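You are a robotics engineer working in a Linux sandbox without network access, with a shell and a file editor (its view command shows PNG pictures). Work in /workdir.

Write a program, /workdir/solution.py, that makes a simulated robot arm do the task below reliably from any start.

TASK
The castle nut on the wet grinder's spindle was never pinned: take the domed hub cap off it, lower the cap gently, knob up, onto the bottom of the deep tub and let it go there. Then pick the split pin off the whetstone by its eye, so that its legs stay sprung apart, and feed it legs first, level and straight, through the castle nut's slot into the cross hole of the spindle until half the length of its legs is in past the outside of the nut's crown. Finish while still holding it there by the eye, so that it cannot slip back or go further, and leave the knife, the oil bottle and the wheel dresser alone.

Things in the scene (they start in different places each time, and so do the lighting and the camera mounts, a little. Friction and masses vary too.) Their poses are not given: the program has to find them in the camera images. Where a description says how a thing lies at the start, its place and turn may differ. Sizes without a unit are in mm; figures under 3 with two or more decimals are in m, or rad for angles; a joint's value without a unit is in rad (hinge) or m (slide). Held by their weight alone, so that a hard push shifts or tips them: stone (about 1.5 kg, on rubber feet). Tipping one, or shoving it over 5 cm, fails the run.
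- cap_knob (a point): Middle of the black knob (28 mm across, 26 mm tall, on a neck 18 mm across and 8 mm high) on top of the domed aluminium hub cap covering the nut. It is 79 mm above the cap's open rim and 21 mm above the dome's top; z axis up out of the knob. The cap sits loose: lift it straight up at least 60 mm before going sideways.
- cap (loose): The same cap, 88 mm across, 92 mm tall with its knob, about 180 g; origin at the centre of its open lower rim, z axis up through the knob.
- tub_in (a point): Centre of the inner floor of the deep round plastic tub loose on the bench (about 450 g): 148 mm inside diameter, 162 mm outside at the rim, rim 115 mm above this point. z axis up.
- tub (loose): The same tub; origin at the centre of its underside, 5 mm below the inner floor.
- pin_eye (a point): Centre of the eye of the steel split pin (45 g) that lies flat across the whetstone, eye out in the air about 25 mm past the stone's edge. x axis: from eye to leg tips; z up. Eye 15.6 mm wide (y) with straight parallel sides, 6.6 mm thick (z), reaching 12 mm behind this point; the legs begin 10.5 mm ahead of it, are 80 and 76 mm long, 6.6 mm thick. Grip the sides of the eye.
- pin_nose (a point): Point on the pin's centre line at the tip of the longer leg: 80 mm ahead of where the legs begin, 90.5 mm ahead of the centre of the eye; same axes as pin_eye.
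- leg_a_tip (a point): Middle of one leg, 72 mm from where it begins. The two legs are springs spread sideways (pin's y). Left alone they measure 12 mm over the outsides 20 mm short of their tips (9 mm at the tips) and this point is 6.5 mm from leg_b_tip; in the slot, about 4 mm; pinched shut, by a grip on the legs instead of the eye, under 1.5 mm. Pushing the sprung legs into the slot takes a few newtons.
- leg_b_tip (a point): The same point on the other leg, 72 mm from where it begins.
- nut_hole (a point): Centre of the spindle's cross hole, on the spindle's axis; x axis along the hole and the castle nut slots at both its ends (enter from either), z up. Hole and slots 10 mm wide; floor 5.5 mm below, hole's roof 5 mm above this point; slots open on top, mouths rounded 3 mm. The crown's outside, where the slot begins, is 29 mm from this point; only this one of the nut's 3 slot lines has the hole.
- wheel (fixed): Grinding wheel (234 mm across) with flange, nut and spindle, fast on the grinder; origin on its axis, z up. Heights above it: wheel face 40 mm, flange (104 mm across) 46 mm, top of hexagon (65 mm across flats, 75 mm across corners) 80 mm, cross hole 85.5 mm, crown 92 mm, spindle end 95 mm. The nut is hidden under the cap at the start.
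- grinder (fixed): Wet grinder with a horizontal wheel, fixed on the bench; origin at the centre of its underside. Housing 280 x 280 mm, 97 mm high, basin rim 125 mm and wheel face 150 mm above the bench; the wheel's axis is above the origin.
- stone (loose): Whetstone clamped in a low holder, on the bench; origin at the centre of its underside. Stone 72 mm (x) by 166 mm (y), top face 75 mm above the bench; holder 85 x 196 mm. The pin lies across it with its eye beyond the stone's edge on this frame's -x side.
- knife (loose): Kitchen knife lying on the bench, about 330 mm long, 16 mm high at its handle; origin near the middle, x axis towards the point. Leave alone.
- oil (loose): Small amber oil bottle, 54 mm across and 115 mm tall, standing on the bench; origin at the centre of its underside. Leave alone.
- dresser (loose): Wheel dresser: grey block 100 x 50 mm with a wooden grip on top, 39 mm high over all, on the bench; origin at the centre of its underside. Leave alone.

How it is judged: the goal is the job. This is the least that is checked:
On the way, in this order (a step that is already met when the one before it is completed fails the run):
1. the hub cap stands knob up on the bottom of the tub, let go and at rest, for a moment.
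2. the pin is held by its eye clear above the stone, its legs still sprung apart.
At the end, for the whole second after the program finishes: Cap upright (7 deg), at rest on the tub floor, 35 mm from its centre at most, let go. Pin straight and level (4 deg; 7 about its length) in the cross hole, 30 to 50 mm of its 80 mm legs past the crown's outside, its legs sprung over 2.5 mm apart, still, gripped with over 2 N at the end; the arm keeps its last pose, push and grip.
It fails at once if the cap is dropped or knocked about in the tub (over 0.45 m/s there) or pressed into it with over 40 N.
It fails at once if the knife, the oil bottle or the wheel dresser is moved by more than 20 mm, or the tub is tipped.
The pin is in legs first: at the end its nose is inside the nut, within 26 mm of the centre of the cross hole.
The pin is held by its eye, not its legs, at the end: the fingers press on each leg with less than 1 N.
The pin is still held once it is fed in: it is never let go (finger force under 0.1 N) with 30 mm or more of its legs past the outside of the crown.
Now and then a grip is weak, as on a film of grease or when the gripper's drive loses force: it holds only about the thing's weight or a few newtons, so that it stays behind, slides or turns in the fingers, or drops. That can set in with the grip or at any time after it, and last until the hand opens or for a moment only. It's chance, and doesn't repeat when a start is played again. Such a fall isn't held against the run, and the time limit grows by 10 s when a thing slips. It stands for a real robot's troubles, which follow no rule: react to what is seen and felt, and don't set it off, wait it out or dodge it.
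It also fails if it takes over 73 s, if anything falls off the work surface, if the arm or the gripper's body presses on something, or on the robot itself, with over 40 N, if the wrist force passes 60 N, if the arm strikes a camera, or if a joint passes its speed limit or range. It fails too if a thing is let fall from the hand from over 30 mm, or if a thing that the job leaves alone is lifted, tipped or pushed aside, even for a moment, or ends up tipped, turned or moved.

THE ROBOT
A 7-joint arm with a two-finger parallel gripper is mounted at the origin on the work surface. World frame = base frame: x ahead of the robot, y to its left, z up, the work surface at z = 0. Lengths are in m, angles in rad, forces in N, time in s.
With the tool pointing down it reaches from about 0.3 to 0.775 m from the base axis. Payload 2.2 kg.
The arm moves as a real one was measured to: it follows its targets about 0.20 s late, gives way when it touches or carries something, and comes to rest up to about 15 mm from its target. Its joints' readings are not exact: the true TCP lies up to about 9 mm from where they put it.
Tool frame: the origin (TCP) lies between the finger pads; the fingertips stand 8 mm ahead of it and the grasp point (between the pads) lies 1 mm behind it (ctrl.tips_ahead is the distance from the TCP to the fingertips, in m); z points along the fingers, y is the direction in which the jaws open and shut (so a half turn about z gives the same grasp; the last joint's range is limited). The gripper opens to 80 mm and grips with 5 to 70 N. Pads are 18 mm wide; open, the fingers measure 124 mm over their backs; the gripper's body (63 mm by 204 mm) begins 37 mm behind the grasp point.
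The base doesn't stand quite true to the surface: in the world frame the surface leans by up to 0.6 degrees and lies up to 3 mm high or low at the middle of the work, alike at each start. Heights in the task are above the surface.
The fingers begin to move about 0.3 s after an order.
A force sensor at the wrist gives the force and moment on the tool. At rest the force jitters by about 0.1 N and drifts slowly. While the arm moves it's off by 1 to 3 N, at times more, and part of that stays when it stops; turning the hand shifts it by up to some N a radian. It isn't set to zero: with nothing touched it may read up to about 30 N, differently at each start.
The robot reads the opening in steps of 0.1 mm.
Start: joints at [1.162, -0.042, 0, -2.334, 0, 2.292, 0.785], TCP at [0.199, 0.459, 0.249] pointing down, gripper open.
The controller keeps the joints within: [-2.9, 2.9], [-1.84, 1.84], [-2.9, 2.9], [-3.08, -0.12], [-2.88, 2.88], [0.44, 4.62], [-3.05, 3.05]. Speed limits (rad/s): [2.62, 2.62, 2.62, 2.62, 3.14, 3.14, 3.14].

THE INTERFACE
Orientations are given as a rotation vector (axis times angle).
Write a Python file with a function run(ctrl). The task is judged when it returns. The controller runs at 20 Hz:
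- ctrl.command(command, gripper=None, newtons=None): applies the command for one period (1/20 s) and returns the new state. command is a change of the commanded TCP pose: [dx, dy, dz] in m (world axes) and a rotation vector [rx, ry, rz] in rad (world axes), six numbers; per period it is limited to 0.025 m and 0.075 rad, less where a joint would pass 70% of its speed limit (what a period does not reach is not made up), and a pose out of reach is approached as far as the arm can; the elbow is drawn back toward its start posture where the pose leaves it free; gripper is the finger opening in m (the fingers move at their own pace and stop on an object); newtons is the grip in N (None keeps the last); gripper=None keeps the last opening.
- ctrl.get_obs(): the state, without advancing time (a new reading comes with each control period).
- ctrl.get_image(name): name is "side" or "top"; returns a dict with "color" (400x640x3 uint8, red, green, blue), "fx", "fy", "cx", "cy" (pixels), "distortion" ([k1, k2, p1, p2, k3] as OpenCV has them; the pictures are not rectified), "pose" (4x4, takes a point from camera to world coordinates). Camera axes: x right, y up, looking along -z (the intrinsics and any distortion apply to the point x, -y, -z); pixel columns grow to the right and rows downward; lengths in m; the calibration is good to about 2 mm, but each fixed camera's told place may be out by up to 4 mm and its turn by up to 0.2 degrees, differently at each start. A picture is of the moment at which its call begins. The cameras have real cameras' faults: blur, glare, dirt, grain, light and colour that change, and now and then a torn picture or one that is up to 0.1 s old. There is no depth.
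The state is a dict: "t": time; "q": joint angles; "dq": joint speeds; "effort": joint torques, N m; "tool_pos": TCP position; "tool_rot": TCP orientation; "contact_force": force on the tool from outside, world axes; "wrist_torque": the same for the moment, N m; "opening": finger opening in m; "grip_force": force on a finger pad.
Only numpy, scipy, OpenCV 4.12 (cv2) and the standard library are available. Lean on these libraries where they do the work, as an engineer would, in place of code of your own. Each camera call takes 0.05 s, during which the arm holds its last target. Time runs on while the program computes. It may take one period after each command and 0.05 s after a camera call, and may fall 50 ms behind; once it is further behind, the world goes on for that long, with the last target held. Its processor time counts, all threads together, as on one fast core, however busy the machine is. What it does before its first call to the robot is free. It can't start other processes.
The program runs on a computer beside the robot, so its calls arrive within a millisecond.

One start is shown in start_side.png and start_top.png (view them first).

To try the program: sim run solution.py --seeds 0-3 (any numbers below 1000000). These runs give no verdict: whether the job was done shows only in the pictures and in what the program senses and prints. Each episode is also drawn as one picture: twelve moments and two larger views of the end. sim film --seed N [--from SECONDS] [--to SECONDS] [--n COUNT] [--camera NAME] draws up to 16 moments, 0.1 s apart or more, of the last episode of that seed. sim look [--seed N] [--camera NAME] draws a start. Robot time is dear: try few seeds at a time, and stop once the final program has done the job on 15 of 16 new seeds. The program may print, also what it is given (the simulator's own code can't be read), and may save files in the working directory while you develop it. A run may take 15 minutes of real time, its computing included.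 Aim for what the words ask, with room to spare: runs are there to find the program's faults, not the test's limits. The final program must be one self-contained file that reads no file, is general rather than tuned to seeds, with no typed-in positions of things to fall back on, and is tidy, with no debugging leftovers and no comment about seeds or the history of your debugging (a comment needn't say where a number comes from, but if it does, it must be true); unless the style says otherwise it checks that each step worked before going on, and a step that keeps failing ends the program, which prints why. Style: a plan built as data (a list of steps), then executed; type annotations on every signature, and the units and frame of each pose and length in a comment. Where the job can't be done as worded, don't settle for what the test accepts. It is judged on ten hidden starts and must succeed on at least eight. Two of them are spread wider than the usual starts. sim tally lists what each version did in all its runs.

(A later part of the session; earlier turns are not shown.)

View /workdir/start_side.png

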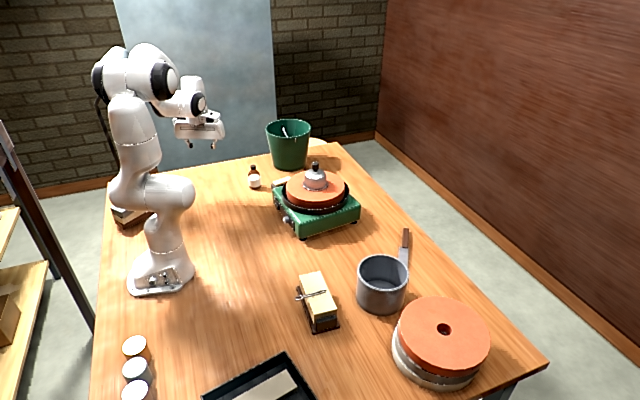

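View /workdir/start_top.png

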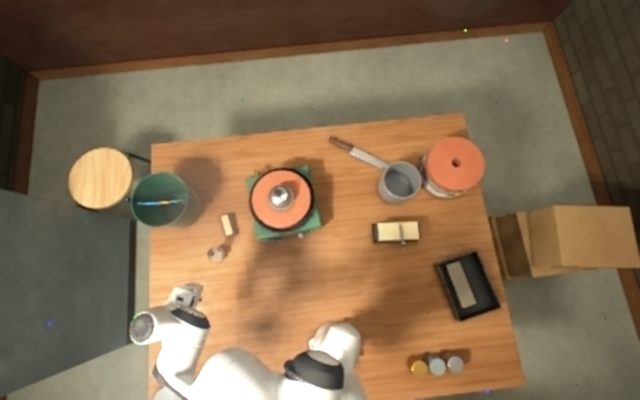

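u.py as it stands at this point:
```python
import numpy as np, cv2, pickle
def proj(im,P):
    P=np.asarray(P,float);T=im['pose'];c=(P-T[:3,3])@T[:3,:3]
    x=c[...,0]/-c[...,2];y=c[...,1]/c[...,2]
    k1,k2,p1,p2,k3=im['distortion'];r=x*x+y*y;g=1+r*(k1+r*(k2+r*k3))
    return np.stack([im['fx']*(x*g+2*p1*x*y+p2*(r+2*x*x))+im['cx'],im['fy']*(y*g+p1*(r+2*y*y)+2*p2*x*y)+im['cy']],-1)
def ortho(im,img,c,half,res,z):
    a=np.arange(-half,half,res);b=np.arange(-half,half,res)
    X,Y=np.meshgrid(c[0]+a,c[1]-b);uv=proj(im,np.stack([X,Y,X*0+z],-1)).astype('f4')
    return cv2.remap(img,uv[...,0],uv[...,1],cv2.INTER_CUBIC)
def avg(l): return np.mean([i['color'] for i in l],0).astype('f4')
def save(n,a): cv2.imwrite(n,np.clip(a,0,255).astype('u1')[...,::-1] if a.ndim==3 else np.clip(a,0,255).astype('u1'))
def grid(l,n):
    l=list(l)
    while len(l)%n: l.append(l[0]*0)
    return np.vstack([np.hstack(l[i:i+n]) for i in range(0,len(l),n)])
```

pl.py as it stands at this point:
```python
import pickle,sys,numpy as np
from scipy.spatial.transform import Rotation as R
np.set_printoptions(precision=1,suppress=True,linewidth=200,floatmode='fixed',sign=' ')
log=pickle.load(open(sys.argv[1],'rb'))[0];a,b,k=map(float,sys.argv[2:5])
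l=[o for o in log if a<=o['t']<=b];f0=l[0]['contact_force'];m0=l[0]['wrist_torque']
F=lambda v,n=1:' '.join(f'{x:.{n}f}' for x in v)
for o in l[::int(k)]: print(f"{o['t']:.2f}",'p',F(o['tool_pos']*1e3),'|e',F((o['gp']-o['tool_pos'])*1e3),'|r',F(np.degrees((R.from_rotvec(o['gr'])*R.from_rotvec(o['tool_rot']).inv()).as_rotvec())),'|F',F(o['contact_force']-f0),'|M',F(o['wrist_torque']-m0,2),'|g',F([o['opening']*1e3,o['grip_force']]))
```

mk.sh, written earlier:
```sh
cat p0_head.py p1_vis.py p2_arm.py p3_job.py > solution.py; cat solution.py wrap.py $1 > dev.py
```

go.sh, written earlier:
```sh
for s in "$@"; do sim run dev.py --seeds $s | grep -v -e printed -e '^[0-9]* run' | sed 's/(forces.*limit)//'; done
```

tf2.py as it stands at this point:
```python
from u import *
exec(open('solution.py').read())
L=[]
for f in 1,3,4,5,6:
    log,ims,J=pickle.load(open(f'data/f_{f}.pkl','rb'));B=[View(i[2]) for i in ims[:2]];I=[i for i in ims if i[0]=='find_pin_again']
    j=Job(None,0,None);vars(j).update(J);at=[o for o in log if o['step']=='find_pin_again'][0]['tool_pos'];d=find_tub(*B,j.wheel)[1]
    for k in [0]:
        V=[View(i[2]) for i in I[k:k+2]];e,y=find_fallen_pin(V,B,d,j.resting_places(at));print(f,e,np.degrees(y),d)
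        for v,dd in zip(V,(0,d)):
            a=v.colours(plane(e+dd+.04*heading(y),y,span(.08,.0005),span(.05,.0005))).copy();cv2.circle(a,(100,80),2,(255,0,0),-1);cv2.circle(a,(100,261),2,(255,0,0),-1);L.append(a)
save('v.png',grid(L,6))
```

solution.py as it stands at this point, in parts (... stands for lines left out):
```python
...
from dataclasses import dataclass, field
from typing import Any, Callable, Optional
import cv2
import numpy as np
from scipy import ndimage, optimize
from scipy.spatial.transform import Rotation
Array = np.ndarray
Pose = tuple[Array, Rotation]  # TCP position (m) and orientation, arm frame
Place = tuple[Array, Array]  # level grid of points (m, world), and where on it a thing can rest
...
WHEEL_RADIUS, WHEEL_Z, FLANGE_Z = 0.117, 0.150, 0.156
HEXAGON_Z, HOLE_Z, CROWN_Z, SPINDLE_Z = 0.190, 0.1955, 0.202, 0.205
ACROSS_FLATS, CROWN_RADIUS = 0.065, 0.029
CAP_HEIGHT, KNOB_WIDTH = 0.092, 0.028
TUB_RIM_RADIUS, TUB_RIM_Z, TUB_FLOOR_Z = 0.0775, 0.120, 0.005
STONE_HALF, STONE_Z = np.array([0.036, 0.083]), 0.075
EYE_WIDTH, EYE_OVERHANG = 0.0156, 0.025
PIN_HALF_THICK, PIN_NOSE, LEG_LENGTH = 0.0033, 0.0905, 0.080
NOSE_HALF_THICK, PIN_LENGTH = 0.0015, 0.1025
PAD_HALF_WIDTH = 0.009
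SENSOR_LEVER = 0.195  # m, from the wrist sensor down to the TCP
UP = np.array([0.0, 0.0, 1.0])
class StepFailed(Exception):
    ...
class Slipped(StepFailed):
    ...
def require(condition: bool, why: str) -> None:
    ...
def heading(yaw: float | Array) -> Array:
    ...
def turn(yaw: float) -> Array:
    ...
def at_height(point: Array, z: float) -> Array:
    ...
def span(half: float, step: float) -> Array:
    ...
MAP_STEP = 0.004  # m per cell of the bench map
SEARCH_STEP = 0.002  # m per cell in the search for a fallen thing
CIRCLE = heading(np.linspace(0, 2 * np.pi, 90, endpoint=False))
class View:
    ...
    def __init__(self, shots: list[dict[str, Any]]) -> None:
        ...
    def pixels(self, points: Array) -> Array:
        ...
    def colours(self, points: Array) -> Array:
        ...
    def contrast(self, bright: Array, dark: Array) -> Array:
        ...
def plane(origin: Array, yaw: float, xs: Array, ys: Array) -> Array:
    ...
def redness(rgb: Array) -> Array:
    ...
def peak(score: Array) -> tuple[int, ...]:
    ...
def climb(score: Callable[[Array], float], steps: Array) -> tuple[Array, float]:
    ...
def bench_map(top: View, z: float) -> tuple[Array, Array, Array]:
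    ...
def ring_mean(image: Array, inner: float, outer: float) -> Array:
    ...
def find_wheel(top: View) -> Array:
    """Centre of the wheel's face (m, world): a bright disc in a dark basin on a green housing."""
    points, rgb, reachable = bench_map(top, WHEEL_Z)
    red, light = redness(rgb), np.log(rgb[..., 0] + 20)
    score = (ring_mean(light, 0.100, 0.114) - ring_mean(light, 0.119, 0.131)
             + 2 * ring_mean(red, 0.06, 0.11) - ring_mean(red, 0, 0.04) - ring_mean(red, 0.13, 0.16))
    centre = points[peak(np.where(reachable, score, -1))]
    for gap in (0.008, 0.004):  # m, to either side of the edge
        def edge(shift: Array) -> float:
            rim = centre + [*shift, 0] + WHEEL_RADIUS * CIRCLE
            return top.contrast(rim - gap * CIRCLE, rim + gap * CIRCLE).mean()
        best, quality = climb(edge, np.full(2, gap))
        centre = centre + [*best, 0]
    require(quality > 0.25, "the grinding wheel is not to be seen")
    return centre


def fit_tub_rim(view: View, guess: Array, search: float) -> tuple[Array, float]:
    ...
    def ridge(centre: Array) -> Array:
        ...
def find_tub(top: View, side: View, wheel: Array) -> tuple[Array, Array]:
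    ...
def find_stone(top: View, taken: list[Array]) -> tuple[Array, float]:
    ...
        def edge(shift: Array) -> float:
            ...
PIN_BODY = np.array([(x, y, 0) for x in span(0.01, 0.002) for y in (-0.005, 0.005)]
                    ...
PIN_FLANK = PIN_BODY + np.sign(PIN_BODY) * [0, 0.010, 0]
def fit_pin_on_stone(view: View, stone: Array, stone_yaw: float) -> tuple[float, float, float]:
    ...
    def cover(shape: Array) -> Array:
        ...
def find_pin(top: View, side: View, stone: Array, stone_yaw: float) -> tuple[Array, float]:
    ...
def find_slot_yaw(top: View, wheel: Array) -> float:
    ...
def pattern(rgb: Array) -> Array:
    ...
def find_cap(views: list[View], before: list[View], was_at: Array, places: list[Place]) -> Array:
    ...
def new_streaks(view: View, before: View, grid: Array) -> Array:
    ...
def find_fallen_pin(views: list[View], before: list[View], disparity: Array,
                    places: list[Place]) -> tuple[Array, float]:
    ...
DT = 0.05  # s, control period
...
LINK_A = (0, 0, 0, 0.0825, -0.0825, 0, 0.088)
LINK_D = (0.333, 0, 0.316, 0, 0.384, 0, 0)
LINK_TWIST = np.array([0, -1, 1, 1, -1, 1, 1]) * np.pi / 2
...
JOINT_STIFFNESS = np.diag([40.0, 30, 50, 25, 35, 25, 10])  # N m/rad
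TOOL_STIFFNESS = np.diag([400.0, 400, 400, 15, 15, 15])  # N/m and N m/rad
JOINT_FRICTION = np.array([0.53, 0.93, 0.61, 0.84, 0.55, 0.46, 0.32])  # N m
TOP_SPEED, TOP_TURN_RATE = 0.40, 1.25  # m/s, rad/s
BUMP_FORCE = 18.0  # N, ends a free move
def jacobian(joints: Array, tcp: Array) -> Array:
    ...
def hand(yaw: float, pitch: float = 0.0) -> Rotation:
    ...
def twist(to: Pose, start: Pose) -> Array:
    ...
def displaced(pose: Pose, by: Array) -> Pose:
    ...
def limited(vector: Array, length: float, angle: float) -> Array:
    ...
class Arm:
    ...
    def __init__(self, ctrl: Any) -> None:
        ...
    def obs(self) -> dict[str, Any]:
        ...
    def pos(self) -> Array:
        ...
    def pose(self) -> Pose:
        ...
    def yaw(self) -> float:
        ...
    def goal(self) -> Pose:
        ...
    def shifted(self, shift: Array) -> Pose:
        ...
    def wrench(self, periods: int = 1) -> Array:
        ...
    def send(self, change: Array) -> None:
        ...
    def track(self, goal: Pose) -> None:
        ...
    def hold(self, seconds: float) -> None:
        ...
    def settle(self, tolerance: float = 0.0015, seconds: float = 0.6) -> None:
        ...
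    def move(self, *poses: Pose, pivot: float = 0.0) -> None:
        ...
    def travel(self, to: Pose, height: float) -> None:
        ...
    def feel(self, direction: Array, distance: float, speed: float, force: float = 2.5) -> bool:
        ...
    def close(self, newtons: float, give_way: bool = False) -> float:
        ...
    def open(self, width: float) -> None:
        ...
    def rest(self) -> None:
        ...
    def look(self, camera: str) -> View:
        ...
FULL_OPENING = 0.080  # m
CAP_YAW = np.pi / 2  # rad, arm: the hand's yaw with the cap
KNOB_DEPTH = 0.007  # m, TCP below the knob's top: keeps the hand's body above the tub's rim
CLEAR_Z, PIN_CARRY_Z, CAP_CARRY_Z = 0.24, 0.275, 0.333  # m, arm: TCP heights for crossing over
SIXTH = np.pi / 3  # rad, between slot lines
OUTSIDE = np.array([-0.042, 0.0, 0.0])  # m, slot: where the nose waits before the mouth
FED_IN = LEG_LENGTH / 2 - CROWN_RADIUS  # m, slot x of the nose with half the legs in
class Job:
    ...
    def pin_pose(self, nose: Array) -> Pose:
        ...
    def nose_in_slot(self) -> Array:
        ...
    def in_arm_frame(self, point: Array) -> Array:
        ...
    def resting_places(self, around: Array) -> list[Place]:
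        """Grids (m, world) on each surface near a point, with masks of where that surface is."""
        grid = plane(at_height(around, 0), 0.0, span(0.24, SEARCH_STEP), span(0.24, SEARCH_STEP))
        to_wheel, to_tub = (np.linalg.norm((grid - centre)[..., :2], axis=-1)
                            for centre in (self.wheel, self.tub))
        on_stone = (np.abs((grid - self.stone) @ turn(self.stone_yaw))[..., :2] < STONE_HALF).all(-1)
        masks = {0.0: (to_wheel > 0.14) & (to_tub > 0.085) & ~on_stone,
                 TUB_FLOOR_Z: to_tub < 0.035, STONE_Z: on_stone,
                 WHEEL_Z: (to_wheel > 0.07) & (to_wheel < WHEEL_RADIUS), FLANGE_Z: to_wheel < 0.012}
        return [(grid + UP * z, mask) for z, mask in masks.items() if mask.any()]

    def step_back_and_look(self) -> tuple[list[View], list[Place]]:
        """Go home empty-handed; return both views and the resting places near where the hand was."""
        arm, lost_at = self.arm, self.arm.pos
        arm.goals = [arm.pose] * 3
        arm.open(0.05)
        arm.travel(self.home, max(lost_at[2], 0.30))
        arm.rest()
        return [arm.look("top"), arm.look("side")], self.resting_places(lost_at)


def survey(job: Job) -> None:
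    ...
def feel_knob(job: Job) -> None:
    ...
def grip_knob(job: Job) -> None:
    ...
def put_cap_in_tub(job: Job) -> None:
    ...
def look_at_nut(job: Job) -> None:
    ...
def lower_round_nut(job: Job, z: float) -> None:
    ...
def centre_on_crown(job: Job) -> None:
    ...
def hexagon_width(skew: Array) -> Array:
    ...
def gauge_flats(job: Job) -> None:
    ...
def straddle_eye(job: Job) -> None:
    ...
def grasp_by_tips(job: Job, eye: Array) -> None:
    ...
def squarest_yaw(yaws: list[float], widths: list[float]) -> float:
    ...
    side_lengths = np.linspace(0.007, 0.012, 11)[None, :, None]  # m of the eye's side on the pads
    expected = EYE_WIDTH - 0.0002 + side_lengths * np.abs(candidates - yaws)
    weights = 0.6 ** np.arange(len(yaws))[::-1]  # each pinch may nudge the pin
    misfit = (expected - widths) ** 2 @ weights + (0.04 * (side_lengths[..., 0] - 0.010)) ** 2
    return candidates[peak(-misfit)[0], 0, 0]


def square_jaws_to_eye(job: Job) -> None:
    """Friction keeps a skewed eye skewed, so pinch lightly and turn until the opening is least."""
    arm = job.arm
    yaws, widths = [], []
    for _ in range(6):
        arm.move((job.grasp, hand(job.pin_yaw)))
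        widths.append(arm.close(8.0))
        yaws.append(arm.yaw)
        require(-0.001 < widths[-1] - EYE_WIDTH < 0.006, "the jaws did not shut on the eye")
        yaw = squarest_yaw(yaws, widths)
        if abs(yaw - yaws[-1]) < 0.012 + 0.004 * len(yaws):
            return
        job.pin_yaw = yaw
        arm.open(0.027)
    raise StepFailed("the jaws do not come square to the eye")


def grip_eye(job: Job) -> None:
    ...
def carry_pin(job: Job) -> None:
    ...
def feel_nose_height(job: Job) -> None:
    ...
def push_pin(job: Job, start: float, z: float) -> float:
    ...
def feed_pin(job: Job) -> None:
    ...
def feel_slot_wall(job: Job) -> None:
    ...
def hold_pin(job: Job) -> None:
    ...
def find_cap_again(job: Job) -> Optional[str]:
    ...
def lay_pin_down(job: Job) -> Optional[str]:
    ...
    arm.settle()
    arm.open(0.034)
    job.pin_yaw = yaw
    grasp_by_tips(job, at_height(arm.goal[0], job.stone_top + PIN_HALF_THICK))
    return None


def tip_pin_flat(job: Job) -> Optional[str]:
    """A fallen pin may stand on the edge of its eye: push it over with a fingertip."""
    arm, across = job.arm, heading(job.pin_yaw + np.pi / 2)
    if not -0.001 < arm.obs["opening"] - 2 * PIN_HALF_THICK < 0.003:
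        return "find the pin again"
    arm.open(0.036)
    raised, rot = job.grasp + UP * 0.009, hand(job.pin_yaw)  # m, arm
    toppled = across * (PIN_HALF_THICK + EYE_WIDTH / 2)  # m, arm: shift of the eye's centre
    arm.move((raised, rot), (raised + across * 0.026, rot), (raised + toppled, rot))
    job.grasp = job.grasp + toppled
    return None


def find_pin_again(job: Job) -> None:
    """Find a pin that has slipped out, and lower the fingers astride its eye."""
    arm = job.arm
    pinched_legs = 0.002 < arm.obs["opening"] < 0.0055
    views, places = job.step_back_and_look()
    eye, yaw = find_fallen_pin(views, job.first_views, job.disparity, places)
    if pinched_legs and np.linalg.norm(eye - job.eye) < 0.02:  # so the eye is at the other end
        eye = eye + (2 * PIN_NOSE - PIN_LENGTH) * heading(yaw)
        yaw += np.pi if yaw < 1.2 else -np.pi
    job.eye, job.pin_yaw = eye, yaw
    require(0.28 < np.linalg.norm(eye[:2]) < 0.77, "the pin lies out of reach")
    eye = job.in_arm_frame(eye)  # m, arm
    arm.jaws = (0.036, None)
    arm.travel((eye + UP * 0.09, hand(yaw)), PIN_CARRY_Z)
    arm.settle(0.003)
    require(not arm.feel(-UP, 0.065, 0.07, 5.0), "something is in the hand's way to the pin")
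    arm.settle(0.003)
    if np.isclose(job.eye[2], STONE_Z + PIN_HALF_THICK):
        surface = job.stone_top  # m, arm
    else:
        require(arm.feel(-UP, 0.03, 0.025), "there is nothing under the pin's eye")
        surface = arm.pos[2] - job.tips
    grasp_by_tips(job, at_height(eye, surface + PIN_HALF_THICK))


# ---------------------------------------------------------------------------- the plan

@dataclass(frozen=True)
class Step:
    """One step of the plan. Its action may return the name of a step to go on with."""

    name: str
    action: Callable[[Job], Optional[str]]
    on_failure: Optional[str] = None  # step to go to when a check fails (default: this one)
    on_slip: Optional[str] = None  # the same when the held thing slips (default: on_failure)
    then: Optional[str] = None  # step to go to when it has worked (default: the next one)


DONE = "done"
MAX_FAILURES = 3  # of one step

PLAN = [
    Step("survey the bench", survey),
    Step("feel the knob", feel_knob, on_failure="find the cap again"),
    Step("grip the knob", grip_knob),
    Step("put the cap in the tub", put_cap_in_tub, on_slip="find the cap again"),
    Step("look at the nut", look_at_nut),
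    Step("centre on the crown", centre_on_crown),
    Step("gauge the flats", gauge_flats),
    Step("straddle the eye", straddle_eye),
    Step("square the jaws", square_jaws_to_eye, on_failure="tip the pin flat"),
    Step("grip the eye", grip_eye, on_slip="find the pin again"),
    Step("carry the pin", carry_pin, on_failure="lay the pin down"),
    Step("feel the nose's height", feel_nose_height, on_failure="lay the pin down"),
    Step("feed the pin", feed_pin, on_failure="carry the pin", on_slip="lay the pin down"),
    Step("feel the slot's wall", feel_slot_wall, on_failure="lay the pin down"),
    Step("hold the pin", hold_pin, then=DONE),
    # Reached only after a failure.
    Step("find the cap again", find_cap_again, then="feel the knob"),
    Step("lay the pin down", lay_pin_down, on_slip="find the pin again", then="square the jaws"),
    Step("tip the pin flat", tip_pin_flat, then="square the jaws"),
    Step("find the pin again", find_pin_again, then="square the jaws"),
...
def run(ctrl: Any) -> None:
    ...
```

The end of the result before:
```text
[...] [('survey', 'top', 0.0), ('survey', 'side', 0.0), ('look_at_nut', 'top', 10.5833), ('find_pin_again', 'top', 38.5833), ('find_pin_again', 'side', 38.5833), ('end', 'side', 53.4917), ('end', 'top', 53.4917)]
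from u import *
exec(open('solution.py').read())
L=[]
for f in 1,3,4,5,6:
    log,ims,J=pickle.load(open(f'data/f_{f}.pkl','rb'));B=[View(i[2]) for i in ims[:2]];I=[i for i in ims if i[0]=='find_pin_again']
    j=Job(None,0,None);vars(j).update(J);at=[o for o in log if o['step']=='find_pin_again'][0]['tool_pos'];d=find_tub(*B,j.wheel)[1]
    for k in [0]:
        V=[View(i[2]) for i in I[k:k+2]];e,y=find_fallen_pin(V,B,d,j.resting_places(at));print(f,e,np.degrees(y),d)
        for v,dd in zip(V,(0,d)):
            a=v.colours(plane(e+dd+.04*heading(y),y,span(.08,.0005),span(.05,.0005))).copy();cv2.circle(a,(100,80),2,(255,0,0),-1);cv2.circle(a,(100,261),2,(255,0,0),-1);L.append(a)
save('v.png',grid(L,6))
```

```bash
cd /workdir && cp data/r_2850371.pkl data/f_7.pkl; cat > t7.py <<'E'
from u import *
exec(open('solution.py').read())
log,ims,J=pickle.load(open('data/f_7.pkl','rb'));L=[]
for i in ims[3:]:
    v=View(i[2]);e=J['eye']+(J['disparity'] if i[1]=='side' else 0);y=J['pin_yaw']
    c=v.pixels((e+.04*heading(y))[None])[0].astype(int)
    L.append(cv2.resize(v.rgb[c[1]-30:c[1]+30,c[0]-30:c[0]+30],None,fx=7,fy=7,interpolation=cv2.INTER_CUBIC).clip(0,255))
save('v.png',grid(L,4))
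E
python3 t7.py; python3 pl.py data/f_7.pkl 46.7 51 2
```

View /workdir/v.png

```text
46.74 p 326.5 -156.3 14.3 |e 0.8 0.1 -0.0 |r -0.2 -0.3 0.2 |F 0.0 0.0 0.0 |M 0.00 0.00 0.00 |g 36.0 0.0
46.84 p 325.2 -155.6 13.9 |e 2.1 -0.5 0.4 |r -0.2 -0.4 0.2 |F -0.2 1.1 -0.3 |M 0.04 0.03 0.00 |g 36.0 0.0
46.94 p 325.6 -155.9 14.0 |e 1.7 -0.3 -0.7 |r -0.2 -0.3 0.2 |F -0.3 1.1 0.4 |M -0.01 -0.03 0.00 |g 36.0 0.0
47.04 p 325.2 -155.2 13.0 |e 2.1 -1.0 -1.4 |r -0.2 -0.4 0.1 |F -0.5 1.3 -0.0 |M 0.02 0.00 0.00 |g 36.0 0.0
47.14 p 325.2 -155.0 12.2 |e 2.1 -1.2 -0.8 |r -0.3 -0.5 0.1 |F -0.2 1.5 -0.6 |M 0.04 0.01 0.00 |g 36.0 0.0
47.24 p 326.1 -155.7 12.1 |e 1.2 -0.5 -0.7 |r -0.2 -0.4 0.1 |F 0.0 0.9 0.1 |M 0.01 -0.03 -0.00 |g 36.0 0.0
47.34 p 326.0 -155.9 12.0 |e 1.3 -0.3 -0.7 |r -0.2 -0.4 0.0 |F -0.2 0.8 0.0 |M 0.03 0.01 0.00 |g 33.9 0.0
47.44 p 325.9 -155.8 11.8 |e 1.4 -0.4 -0.4 |r -0.2 -0.4 -0.0 |F -0.3 0.7 -0.0 |M 0.02 -0.01 -0.01 |g 25.1 0.0
47.54 p 326.0 -155.8 11.8 |e 1.3 -0.4 -0.4 |r -0.2 -0.4 -0.0 |F -0.1 0.8 0.2 |M 0.02 -0.02 -0.00 |g 15.4 0.0
47.64 p 326.0 -156.0 11.8 |e 1.3 -0.2 -0.5 |r -0.2 -0.4 -0.0 |F 0.0 0.7 0.1 |M 0.01 -0.04 0.01 |g 7.0 7.5
47.74 p 326.1 -156.0 11.8 |e 1.3 -0.2 -0.5 |r -0.2 -0.3 -0.0 |F -0.3 0.9 0.4 |M 0.01 0.02 0.01 |g 6.5 8.0
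47.84 p 326.1 -156.0 11.8 |e 1.2 -0.2 -0.5 |r -0.2 -0.3 -0.0 |F -0.2 0.9 0.3 |M 0.02 0.01 0.01 |g 6.5 8.0
47.94 p 326.2 -156.0 11.8 |e 1.1 -0.2 -0.5 |r -0.2 -0.3 0.1 |F 0.1 0.7 0.2 |M 0.01 0.01 0.01 |g 6.5 8.0
48.04 p 326.4 -155.8 11.8 |e 0.9 -0.4 -0.5 |r -0.2 -0.3 0.3 |F 0.2 1.0 0.4 |M 0.00 0.00 -0.01 |g 6.5 8.0
48.14 p 326.5 -155.6 11.8 |e 0.8 -0.6 -0.5 |r -0.2 -0.3 0.2 |F 0.0 0.8 0.0 |M 0.03 -0.01 0.00 |g 8.6 0.0
48.24 p 326.7 -155.3 11.7 |e 0.6 -0.9 -0.4 |r -0.2 -0.3 -0.1 |F 0.1 0.7 0.1 |M 0.02 -0.01 0.01 |g 17.3 0.0
48.34 p 326.9 -155.0 11.7 |e 0.4 -1.1 -0.4 |r -0.1 -0.3 -0.3 |F 0.1 0.8 0.3 |M 0.02 -0.02 0.01 |g 27.1 0.0
48.44 p 326.7 -155.3 11.6 |e 0.6 -0.9 -0.3 |r -0.2 -0.3 -0.3 |F -0.2 1.0 0.2 |M 0.03 -0.01 0.01 |g 34.7 0.0
48.54 p 326.4 -156.0 11.6 |e 0.9 -0.2 0.0 |r -0.1 -0.3 -0.1 |F -0.1 0.7 0.1 |M 0.00 0.01 0.01 |g 35.8 0.0
48.64 p 327.6 -156.5 13.5 |e -0.3 0.3 1.2 |r -0.1 -0.1 0.3 |F -0.8 0.6 -0.6 |M 0.02 -0.01 -0.01 |g 36.0 0.0
48.74 p 328.6 -157.0 17.8 |e -1.3 0.9 1.0 |r -0.0 0.0 0.2 |F 0.6 0.5 -0.3 |M 0.02 -0.02 0.01 |g 36.0 0.0
48.84 p 328.9 -157.3 20.8 |e -0.8 1.1 -0.5 |r 0.0 0.1 0.2 |F -0.1 0.4 0.8 |M -0.02 0.01 0.01 |g 36.0 0.0
48.94 p 332.6 -156.5 21.6 |e -0.1 0.1 -1.2 |r -0.1 0.1 0.2 |F -1.3 0.6 0.2 |M 0.02 0.08 -0.01 |g 36.0 0.0
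49.04 p 341.2 -155.7 22.2 |e -0.9 -0.9 -1.9 |r -0.2 -0.0 -0.0 |F 0.2 0.2 0.5 |M 0.06 0.04 0.00 |g 36.0 0.2
49.14 p 349.7 -156.5 22.7 |e -1.6 -0.4 -2.4 |r -0.0 0.3 0.1 |F 0.9 0.1 0.8 |M -0.01 -0.11 -0.00 |g 36.0 0.0
49.24 p 350.9 -156.4 21.0 |e 1.3 -0.7 -0.7 |r -0.1 -0.0 0.1 |F 1.1 0.9 -0.6 |M 0.04 -0.05 -0.00 |g 36.0 0.0
49.34 p 348.2 -156.3 19.6 |e 1.8 -0.6 0.8 |r -0.1 -0.2 -0.1 |F 0.2 1.0 -0.3 |M 0.04 -0.03 0.01 |g 36.0 0.0
49.44 p 343.6 -157.2 19.3 |e 0.7 0.5 1.1 |r 0.1 -0.0 0.1 |F 0.5 1.0 -0.3 |M 0.00 -0.03 0.01 |g 36.0 0.0
49.54 p 337.8 -157.0 19.0 |e 1.9 0.4 1.3 |r -0.1 -0.3 0.3 |F -1.0 0.7 -0.6 |M 0.02 0.12 0.00 |g 36.0 0.0
49.64 p 338.3 -156.7 20.1 |e 0.1 0.1 0.2 |r -0.0 -0.0 0.2 |F -0.3 -0.1 -0.1 |M 0.01 -0.05 0.01 |g 36.0 0.0
49.74 p 338.6 -156.4 19.9 |e -0.2 -0.2 -1.0 |r -0.0 0.1 0.1 |F 0.3 -0.0 1.0 |M 0.01 -0.03 -0.00 |g 36.0 0.0
49.84 p 336.3 -155.8 16.0 |e 2.1 -0.8 -1.3 |r -0.2 -0.3 0.2 |F -0.2 0.7 -0.3 |M 0.04 0.08 0.00 |g 36.0 0.0
49.94 p 337.3 -156.2 12.8 |e 1.1 -0.4 -1.1 |r -0.0 -0.0 0.2 |F -0.4 1.1 0.1 |M -0.00 -0.03 0.01 |g 36.0 0.0
50.04 p 338.1 -156.2 11.5 |e 0.3 -0.3 -0.2 |r -0.0 -0.1 0.1 |F -0.1 1.0 0.1 |M 0.01 -0.04 0.00 |g 36.0 0.0
50.14 p 337.8 -156.2 11.1 |e 0.6 -0.4 0.2 |r -0.1 -0.1 0.1 |F -0.2 0.9 0.2 |M 0.01 -0.01 -0.00 |g 36.0 0.0
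50.24 p 338.0 -156.3 11.2 |e 0.4 -0.2 0.2 |r -0.0 -0.1 0.0 |F 0.1 0.8 -0.1 |M 0.02 -0.00 0.00 |g 33.9 0.0
50.34 p 338.1 -156.3 11.2 |e 0.3 -0.2 0.1 |r -0.0 -0.1 -0.0 |F -0.3 1.0 0.0 |M 0.01 -0.00 0.00 |g 25.1 0.0
50.44 p 338.1 -156.3 11.2 |e 0.3 -0.2 0.1 |r -0.0 -0.1 -0.0 |F -0.5 0.9 0.5 |M 0.01 -0.00 -0.00 |g 15.4 0.0
50.54 p 338.1 -156.4 11.2 |e 0.3 -0.1 0.1 |r -0.0 -0.1 -0.1 |F -0.5 1.1 0.5 |M 0.01 0.02 0.00 |g 6.8 7.6
50.64 p 338.1 -156.5 11.2 |e 0.3 -0.0 0.1 |r -0.0 -0.1 -0.0 |F -0.2 1.1 0.4 |M 0.03 0.00 -0.00 |g 6.6 7.7
50.74 p 338.0 -156.6 11.2 |e 0.4 0.0 0.1 |r -0.0 -0.1 -0.0 |F -0.0 0.7 0.5 |M -0.00 -0.04 0.00 |g 6.9 1.3
50.84 p 338.0 -156.6 11.2 |e 0.4 0.0 0.1 |r -0.0 -0.1 -0.0 |F -0.3 0.8 0.4 |M 0.02 0.01 0.00 |g 6.6 0.9
50.94 p 338.0 -156.6 11.2 |e 0.4 0.1 0.1 |r -0.0 -0.1 -0.0 |F -0.1 1.1 0.5 |M 0.03 -0.01 -0.00 |g 6.6 0.9
```

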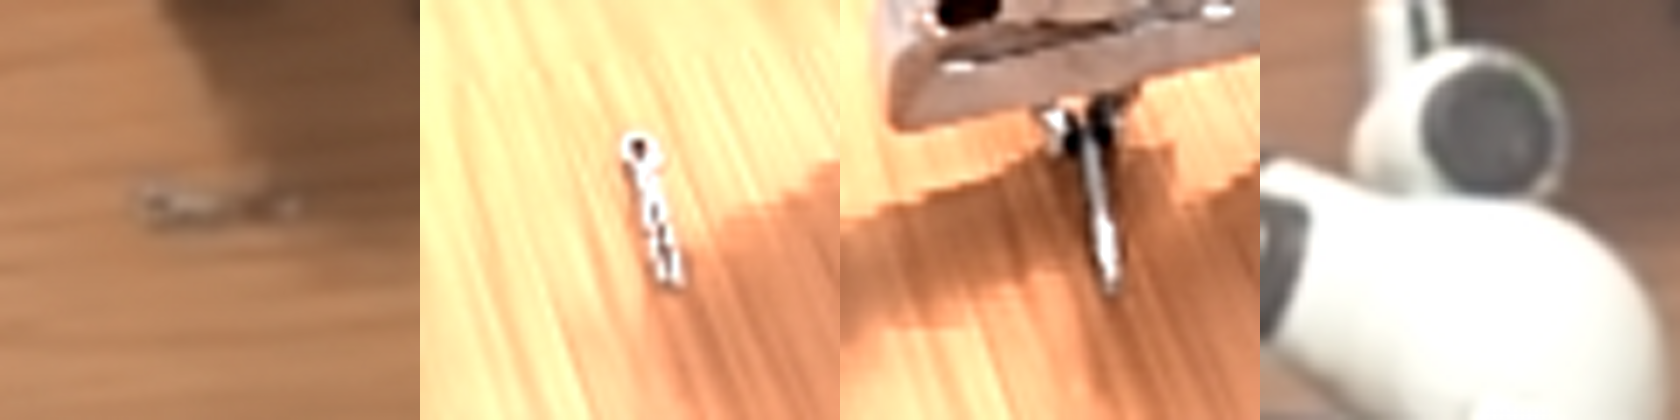

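```bash
cd /workdir && python3 pl.py data/f_7.pkl 43.5 46.8 2;  python3 pl.py data/f_7.pkl 47.4 47.7 1; python3 pl.py data/f_7.pkl 50.3 50.6 1; python3 - <<'E'
import pickle,numpy as np
for f in 1,2,3,4,5,6:
    try: log,ims,J=pickle.load(open(f'data/f_{f}.pkl','rb'))
    except: continue
    t=[o['t'] for o in log if o['step']=='find_pin_again']
    if not t: continue
    print(f,J['eye'],J['grasp'],J['offset'],J['stone_top'])
    print([(round(o['tool_pos'][2]*1e3,1),round(o['opening']*1e3,1),round(o['grip_force'],1)) for o in log if o['t']>t[0] and o['step']=='square_jaws_to_eye' and o['opening']<.034][:10].__repr__().replace('np.float64',''))
E
```

```text
43.54 p 321.1 -152.1 139.0 |e 6.2 -4.1 -3.0 |r -0.7 -0.6 -0.3 |F 0.0 0.0 0.0 |M 0.00 0.00 0.00 |g 36.0 0.0
43.64 p 320.4 -153.7 115.8 |e 6.9 -2.5 -2.9 |r -0.4 -0.9 0.0 |F 4.4 -2.2 0.8 |M -0.10 -0.08 0.02 |g 36.0 0.0
43.74 p 326.1 -155.3 103.0 |e 1.2 -0.9 -3.1 |r -0.4 0.5 -0.1 |F 3.8 -1.5 0.6 |M -0.09 -0.15 0.05 |g 36.0 0.0
43.84 p 319.8 -153.1 93.9 |e 7.5 -3.1 1.1 |r -0.8 -2.2 -0.7 |F 2.8 -0.2 -1.3 |M 0.03 0.11 0.03 |g 36.0 0.0
43.94 p 326.4 -155.2 94.5 |e 0.9 -0.9 -0.2 |r -0.1 -1.1 -0.2 |F 5.3 -1.6 2.3 |M -0.14 -0.32 0.07 |g 36.0 0.0
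44.04 p 330.9 -156.1 96.0 |e -3.6 -0.1 -1.7 |r 0.1 0.3 0.1 |F 6.4 -2.1 2.8 |M -0.24 -0.49 0.07 |g 36.0 0.0
44.14 p 321.8 -152.2 89.8 |e 5.6 -4.0 1.1 |r -0.6 -1.3 -0.1 |F 3.0 -1.2 0.3 |M -0.01 -0.03 0.03 |g 36.0 0.0
44.24 p 324.8 -153.0 86.4 |e 2.5 -3.2 -2.4 |r -0.1 -0.3 -0.1 |F 4.2 -1.6 1.7 |M -0.13 -0.36 0.00 |g 36.0 0.0
44.34 p 327.0 -153.1 82.3 |e 0.3 -3.0 -5.1 |r -0.2 -0.1 -0.0 |F 6.1 -2.1 2.3 |M -0.10 -0.42 -0.02 |g 36.0 0.0
44.44 p 321.9 -152.2 72.9 |e 5.4 -4.0 -2.6 |r -0.5 -1.3 -0.1 |F 4.7 -1.9 0.3 |M -0.01 -0.06 0.02 |g 36.0 0.0
44.54 p 326.0 -154.3 67.0 |e 1.3 -1.8 -3.5 |r -0.0 0.1 0.2 |F 5.4 -2.0 2.3 |M -0.14 -0.39 -0.01 |g 36.0 0.0
44.64 p 324.5 -154.2 60.0 |e 2.9 -1.9 -3.3 |r -0.4 -0.7 0.0 |F 4.9 -1.6 1.0 |M -0.09 -0.16 0.00 |g 36.0 0.0
44.74 p 323.0 -154.3 52.6 |e 4.3 -1.8 -2.8 |r -0.3 -0.8 0.1 |F 4.2 -1.9 0.5 |M -0.12 -0.19 -0.01 |g 36.0 0.0
44.84 p 326.3 -154.3 46.7 |e 1.0 -1.9 -3.7 |r -0.1 0.0 -0.0 |F 6.9 -2.0 1.3 |M -0.13 -0.48 -0.01 |g 36.0 0.0
44.94 p 322.7 -153.8 38.7 |e 4.6 -2.4 -2.5 |r -0.5 -1.1 0.0 |F 4.4 -1.3 -0.4 |M 0.00 -0.12 -0.00 |g 36.0 0.0
45.04 p 324.6 -155.2 32.9 |e 2.7 -0.9 -3.6 |r -0.1 -0.3 0.1 |F 5.6 -1.7 -0.3 |M -0.13 -0.38 -0.02 |g 36.0 0.0
45.14 p 325.9 -155.3 31.0 |e 1.5 -0.9 -1.7 |r -0.1 -0.3 -0.0 |F 5.4 -1.7 2.0 |M -0.13 -0.37 -0.01 |g 36.0 0.0
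45.24 p 324.3 -154.5 29.5 |e 3.0 -1.6 -0.2 |r -0.4 -0.8 -0.0 |F 3.8 -1.4 1.0 |M -0.04 -0.17 -0.02 |g 36.0 0.0
45.34 p 326.3 -155.2 28.8 |e 1.0 -1.0 -2.0 |r -0.1 -0.2 -0.0 |F 5.4 -1.8 1.8 |M -0.14 -0.38 -0.01 |g 36.0 0.0
45.44 p 324.9 -155.0 26.2 |e 2.4 -1.2 -1.9 |r -0.2 -0.5 0.1 |F 4.0 -1.8 1.8 |M -0.07 -0.23 -0.01 |g 36.0 0.0
45.54 p 323.8 -154.7 23.1 |e 3.5 -1.5 -1.3 |r -0.3 -0.7 0.1 |F 4.5 -2.1 0.8 |M -0.07 -0.20 -0.01 |g 36.0 0.0
45.64 p 325.7 -154.8 21.3 |e 1.6 -1.3 -2.0 |r -0.2 -0.4 0.0 |F 5.6 -2.0 1.1 |M -0.09 -0.33 -0.02 |g 36.0 0.0
45.74 p 324.7 -154.9 18.6 |e 2.6 -1.3 -1.7 |r -0.4 -0.7 0.1 |F 4.5 -2.5 1.0 |M -0.05 -0.21 -0.02 |g 36.0 0.0
45.84 p 325.0 -155.3 16.3 |e 2.3 -0.9 -2.0 |r -0.2 -0.5 0.2 |F 4.0 -1.7 5.0 |M 0.06 -0.28 0.01 |g 36.0 2.0
45.94 p 327.1 -155.1 15.3 |e 0.2 -1.1 -3.5 |r -0.2 -0.1 0.1 |F 5.6 -1.5 2.3 |M -0.07 -0.34 -0.00 |g 36.0 0.2
46.04 p 324.9 -154.7 11.7 |e 2.4 -1.5 -2.4 |r -0.4 -0.6 0.2 |F 5.0 -1.7 1.0 |M -0.02 -0.17 -0.01 |g 36.0 0.0
46.14 p 324.7 -154.7 10.6 |e 2.6 -1.4 -3.8 |r -0.2 -0.3 0.1 |F -2.1 0.8 10.9 |M 0.38 0.98 0.06 |g 35.9 5.1
46.24 p 324.6 -154.8 10.6 |e 2.7 -1.4 0.1 |r -0.3 -0.3 0.2 |F -1.4 2.2 14.1 |M 0.79 0.73 0.08 |g 35.9 6.8
46.34 p 325.3 -155.6 11.6 |e 2.0 -0.6 0.1 |r -0.2 -0.2 0.2 |F 4.6 -1.4 0.5 |M -0.05 -0.21 -0.01 |g 36.0 0.0
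46.44 p 326.1 -156.6 12.7 |e 1.2 0.4 0.7 |r -0.2 -0.3 0.3 |F 4.4 -1.5 1.3 |M -0.12 -0.26 -0.01 |g 36.0 0.0
46.54 p 326.7 -156.2 13.6 |e 0.6 0.1 0.2 |r -0.2 -0.4 0.2 |F 4.6 -1.7 1.2 |M -0.06 -0.25 -0.00 |g 36.0 0.0
46.64 p 327.5 -156.4 14.5 |e -0.1 0.2 -0.2 |r -0.2 -0.3 0.2 |F 4.6 -2.2 0.9 |M -0.07 -0.24 -0.01 |g 36.0 0.0
46.74 p 326.5 -156.3 14.3 |e 0.8 0.1 -0.0 |r -0.2 -0.3 0.2 |F 4.8 -2.6 1.1 |M -0.08 -0.22 -0.01 |g 36.0 0.0
47.44 p 325.9 -155.8 11.8 |e 1.4 -0.4 -0.4 |r -0.2 -0.4 -0.0 |F 0.0 0.0 0.0 |M 0.00 0.00 0.00 |g 25.1 0.0
47.49 p 325.9 -155.7 11.7 |e 1.4 -0.4 -0.4 |r -0.2 -0.4 -0.0 |F 0.1 0.0 0.1 |M 0.00 0.00 0.01 |g 20.2 0.0
47.54 p 326.0 -155.8 11.8 |e 1.3 -0.4 -0.4 |r -0.2 -0.4 -0.0 |F 0.2 0.1 0.2 |M -0.00 -0.01 0.01 |g 15.4 0.0
47.59 p 326.0 -155.9 11.8 |e 1.3 -0.3 -0.4 |r -0.2 -0.4 -0.0 |F 0.1 -0.2 0.0 |M -0.01 -0.01 0.02 |g 10.4 0.0
47.64 p 326.0 -156.0 11.8 |e 1.3 -0.2 -0.5 |r -0.2 -0.4 -0.0 |F 0.3 -0.1 0.1 |M -0.01 -0.03 0.02 |g 7.0 7.5
47.69 p 326.0 -156.0 11.8 |e 1.3 -0.2 -0.5 |r -0.2 -0.4 -0.0 |F -0.2 -0.0 0.5 |M 0.00 0.04 0.01 |g 6.5 8.0
50.34 p 338.1 -156.3 11.2 |e 0.3 -0.2 0.1 |r -0.0 -0.1 -0.0 |F 0.0 0.0 0.0 |M 0.00 0.00 0.00 |g 25.1 0.0
50.39 p 338.1 -156.3 11.2 |e 0.3 -0.2 0.1 |r -0.0 -0.1 -0.0 |F 0.2 0.0 0.4 |M 0.00 0.01 -0.00 |g 20.2 0.0
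50.44 p 338.1 -156.3 11.2 |e 0.3 -0.2 0.1 |r -0.0 -0.1 -0.0 |F -0.2 -0.1 0.5 |M -0.00 -0.00 -0.01 |g 15.4 0.0
50.49 p 338.1 -156.4 11.2 |e 0.3 -0.2 0.1 |r -0.0 -0.1 -0.1 |F 0.1 0.0 0.5 |M 0.00 0.01 -0.00 |g 10.4 0.0
50.54 p 338.1 -156.4 11.2 |e 0.3 -0.1 0.1 |r -0.0 -0.1 -0.1 |F -0.2 0.0 0.5 |M -0.01 0.02 0.00 |g 6.8 7.6
50.59 p 338.1 -156.5 11.2 |e 0.3 -0.1 0.1 |r -0.0 -0.1 -0.1 |F 0.1 -0.3 0.3 |M 0.00 -0.01 -0.01 |g 6.6 7.7
1 [ 0.3785851  -0.43546005  0.0783    ] [ 0.44238554 -0.45355035  0.09058132] [0.00673198 0.00208372 0.00166524] 0.08188132414527446
[((90.5), 33.9, 0.0), ((90.4), 29.8, 0.0), ((90.3), 25.1, 0.0), ((90.3), 20.2, 0.0), ((90.2), 15.9, 7.8), ((90.2), 15.9, 7.7), ((90.0), 15.9, 7.7), ((89.9), 15.9, 7.7), ((89.8), 15.4, 8.0), ((89.8), 15.4, 8.0)]
2 [0.64792843 0.1645693  0.1533    ] [0.65621767 0.16170822 0.16640285] [ 0.01196437 -0.00196339  0.00247028] 0.08167985288178281
[((166.6), 33.9, 0.0), ((166.6), 29.8, 0.0), ((166.6), 25.1, 0.0), ((166.6), 20.2, 0.0), ((166.6), 15.4, 0.0), ((166.6), 10.4, 0.0), ((166.6), 5.4, 0.0), ((166.6), 1.9, 0.0), ((166.6), 0.7, 0.0), ((166.6), 0.5, 0.0)]
3 [0.53007125 0.13756218 0.1533    ] [0.54034749 0.13473509 0.16104659] [ 0.01407279 -0.00169309  0.00251168] 0.07878915375420997
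[((175.4), 33.9, 0.0), ((175.3), 29.8, 0.0), ((175.3), 25.1, 0.0), ((175.2), 20.2, 0.0), ((175.2), 15.4, 0.0), ((175.2), 10.4, 0.0), ((175.2), 5.4, 1.4), ((175.3), 1.9, 1.8), ((175.4), 0.7, 0.6), ((175.4), 0.5, 0.8)]
4 [ 0.33367593 -0.22016076  0.0033    ] [ 0.34044885 -0.22252629  0.01210886] [ 0.01150305 -0.00323262  0.00100593] 0.08156989675270124
[((15.2), 33.9, 0.0), ((15.1), 29.8, 0.0), ((15.1), 25.1, 0.1), ((15.0), 20.2, 0.0), ((15.0), 15.4, 5.2), ((15.0), 15.0, 7.9), ((15.0), 15.0, 7.9), ((15.0), 15.0, 7.9)]
5 [ 0.34797029 -0.17789203  0.0033    ] [ 0.43388201 -0.20773416  0.03037812] [ 0.01154815 -0.00325235  0.00100581] 0.08167618361739806
[((12.2), 33.9, 0.0), ((12.1), 29.8, 0.0), ((12.0), 25.1, 0.0), ((11.9), 20.2, 0.0), ((11.9), 15.4, 0.0), ((11.9), 10.4, 0.0), ((11.9), 6.6, 7.8), ((11.9), 6.5, 8.0), ((12.0), 6.5, 8.0), ((32.0), 33.9, 0.0)]
6 [ 0.34055413 -0.19551717  0.0033    ] [ 0.34916211 -0.19712849  0.01156675] [ 0.01147731 -0.00322265  0.00100595] 0.0814170191176393
[((13.1), 33.9, 0.0), ((13.1), 29.8, 0.0), ((13.1), 25.1, 0.0), ((13.0), 20.2, 0.0), ((13.0), 15.5, 8.4), ((13.0), 15.5, 8.0), ((13.0), 15.5, 8.0)]
```

```bash
cd /workdir && python3 - <<'E'
import re
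s=open('p3_job.py').read()
a=s.index('def tip_pin_flat');b=s.index('def find_pin_again')
s=s[:a]+s[b:]
s=s.replace('on_failure="tip the pin flat"','on_failure="find the pin again"').replace('    Step("tip the pin flat", tip_pin_flat, then="square the jaws"),\n','')
s=s.replace("    arm.jaws = (0.036, None)\n    arm.travel((eye","    arm.jaws = (0.056, None)  # wide: a finger that lands on the eye flips the pin on edge\n    arm.travel((eye")
s=s.replace("""        on_stone = (np.abs((grid - self.stone) @ turn(self.stone_yaw))[..., :2] < STONE_HALF).all(-1)
""","""        from_stone = np.abs((grid - self.stone) @ turn(self.stone_yaw))  # m, stone's axes
        on_stone = (from_stone[..., :2] < STONE_HALF).all(-1)
""")
s=s.replace("Go home empty-handed; return both views and the resting places near where the hand was.","Go home empty-handed; return both views and the resting places near the loss.")
open('p3_job.py','w').write(s)
s=open('p1_vis.py').read()
s=s.replace("""             + 2 * ring_mean(red, 0.06, 0.11) - ring_mean(red, 0, 0.04) - ring_mean(red, 0.13, 0.16))""","""             + 2 * ring_mean(red, 0.06, 0.11)
             - ring_mean(red, 0, 0.04) - ring_mean(red, 0.13, 0.16))""")
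open('p1_vis.py','w').write(s)
E
sh mk.sh h.py; awk 'length>100' solution.py; python3 -m pyflakes solution.py 2>&1|head; sh go.sh 1 4
```

```text
seed 1: ran (64.33 s, 1.13 s of it while the program computed)
  peaks : {'wrist_N': 13.45, 'joint_speed': 0.51}
    0.0 survey  key 2850371 wheel [452.7 223.8] tub [ 527.3 -232.7] stone [ 414.5 -439.5] -28 pin -23
    5.8 grip_knob  [90.0° 27.13 50N]
    10.6 put_cap_in_tub  off [3. 0. 1.] z 95.6
    18.2 centre_on_crown  [58.4° 57.78 40N] [-1.2° 57.78 40N] off [ 8.5 -2.   1. ] z 204.1 slot -1.2
    22.1 gauge_flats  [-23.2° 67.50 14N] [-39.3° 67.50 15N] slot -1.2
    28.8 straddle_eye  grasp-eye [9.6 1.5 6.7]
    31.4 square_jaws_to_eye  [-22.6° 17.41 8N] [-34.4° 15.53 8N]
    31.9 grip_eye  [-34.2° 14.71 70N]
    34.0 s, carry the pin: it slipped in the fingers
    47.3 square_jaws_to_eye  [-67.9° 15.53 8N]
    47.8 grip_eye  [-68.1° 14.18 70N]
    54.4 feel_nose_height  nose [90.5  0.   6.5] pitch 0.0
    60.8 feed_pin  <-1° [-29.4  -0.7  -1.1] t=55.9> <-1° [-29.3  -0.4   1. ] t=57.4> <-1° [10.2  0.4 -2.2] t=60.8>
    62.7 hold_pin  nose [90.5  2.5  6.5] w 14.18 70N
    Done: the pin is held with about 40 mm of its legs in the nut.
seed 1 drawn, picture: /workdir/pics/film_91_1.png
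seed 4: stopped at 42.55 s: the arm or the gripper's body pressed on something with over 40 N (gripper body/arm wrist3 on wheel_c0) (42.55 s, 1.19 s of it while the program computed)
  peaks : {'wrist_N': 37.03, 'joint_speed': 0.41}
    0.0 survey  key 3012825 wheel [627.7 224.4] tub [ 612.7 -362.9] stone [ 498.3 -182.2] -27 pin -34
    6.1 grip_knob  [90.0° 27.40 49N]
    11.2 put_cap_in_tub  off [2.9 0.  2.5] z 101.0
    19.1 centre_on_crown  [93.2° 57.91 40N] [33.3° 57.78 40N] off [10.9  0.4  2.5] z 205.8 slot 33.4
    22.9 gauge_flats  [11.4° 68.17 15N] [-4.6° 66.82 15N] slot 33.4
    29.0 straddle_eye  grasp-eye [10.5  4.7  3.8]
    31.5 square_jaws_to_eye  [-33.6° 15.79 8N] [-35.7° 15.53 8N]
    32.0 grip_eye  [-35.9° 14.71 70N]
    34.1 s, carry the pin: it slipped in the fingers
seed 4 drawn, picture: /workdir/pics/film_92_4.png
```

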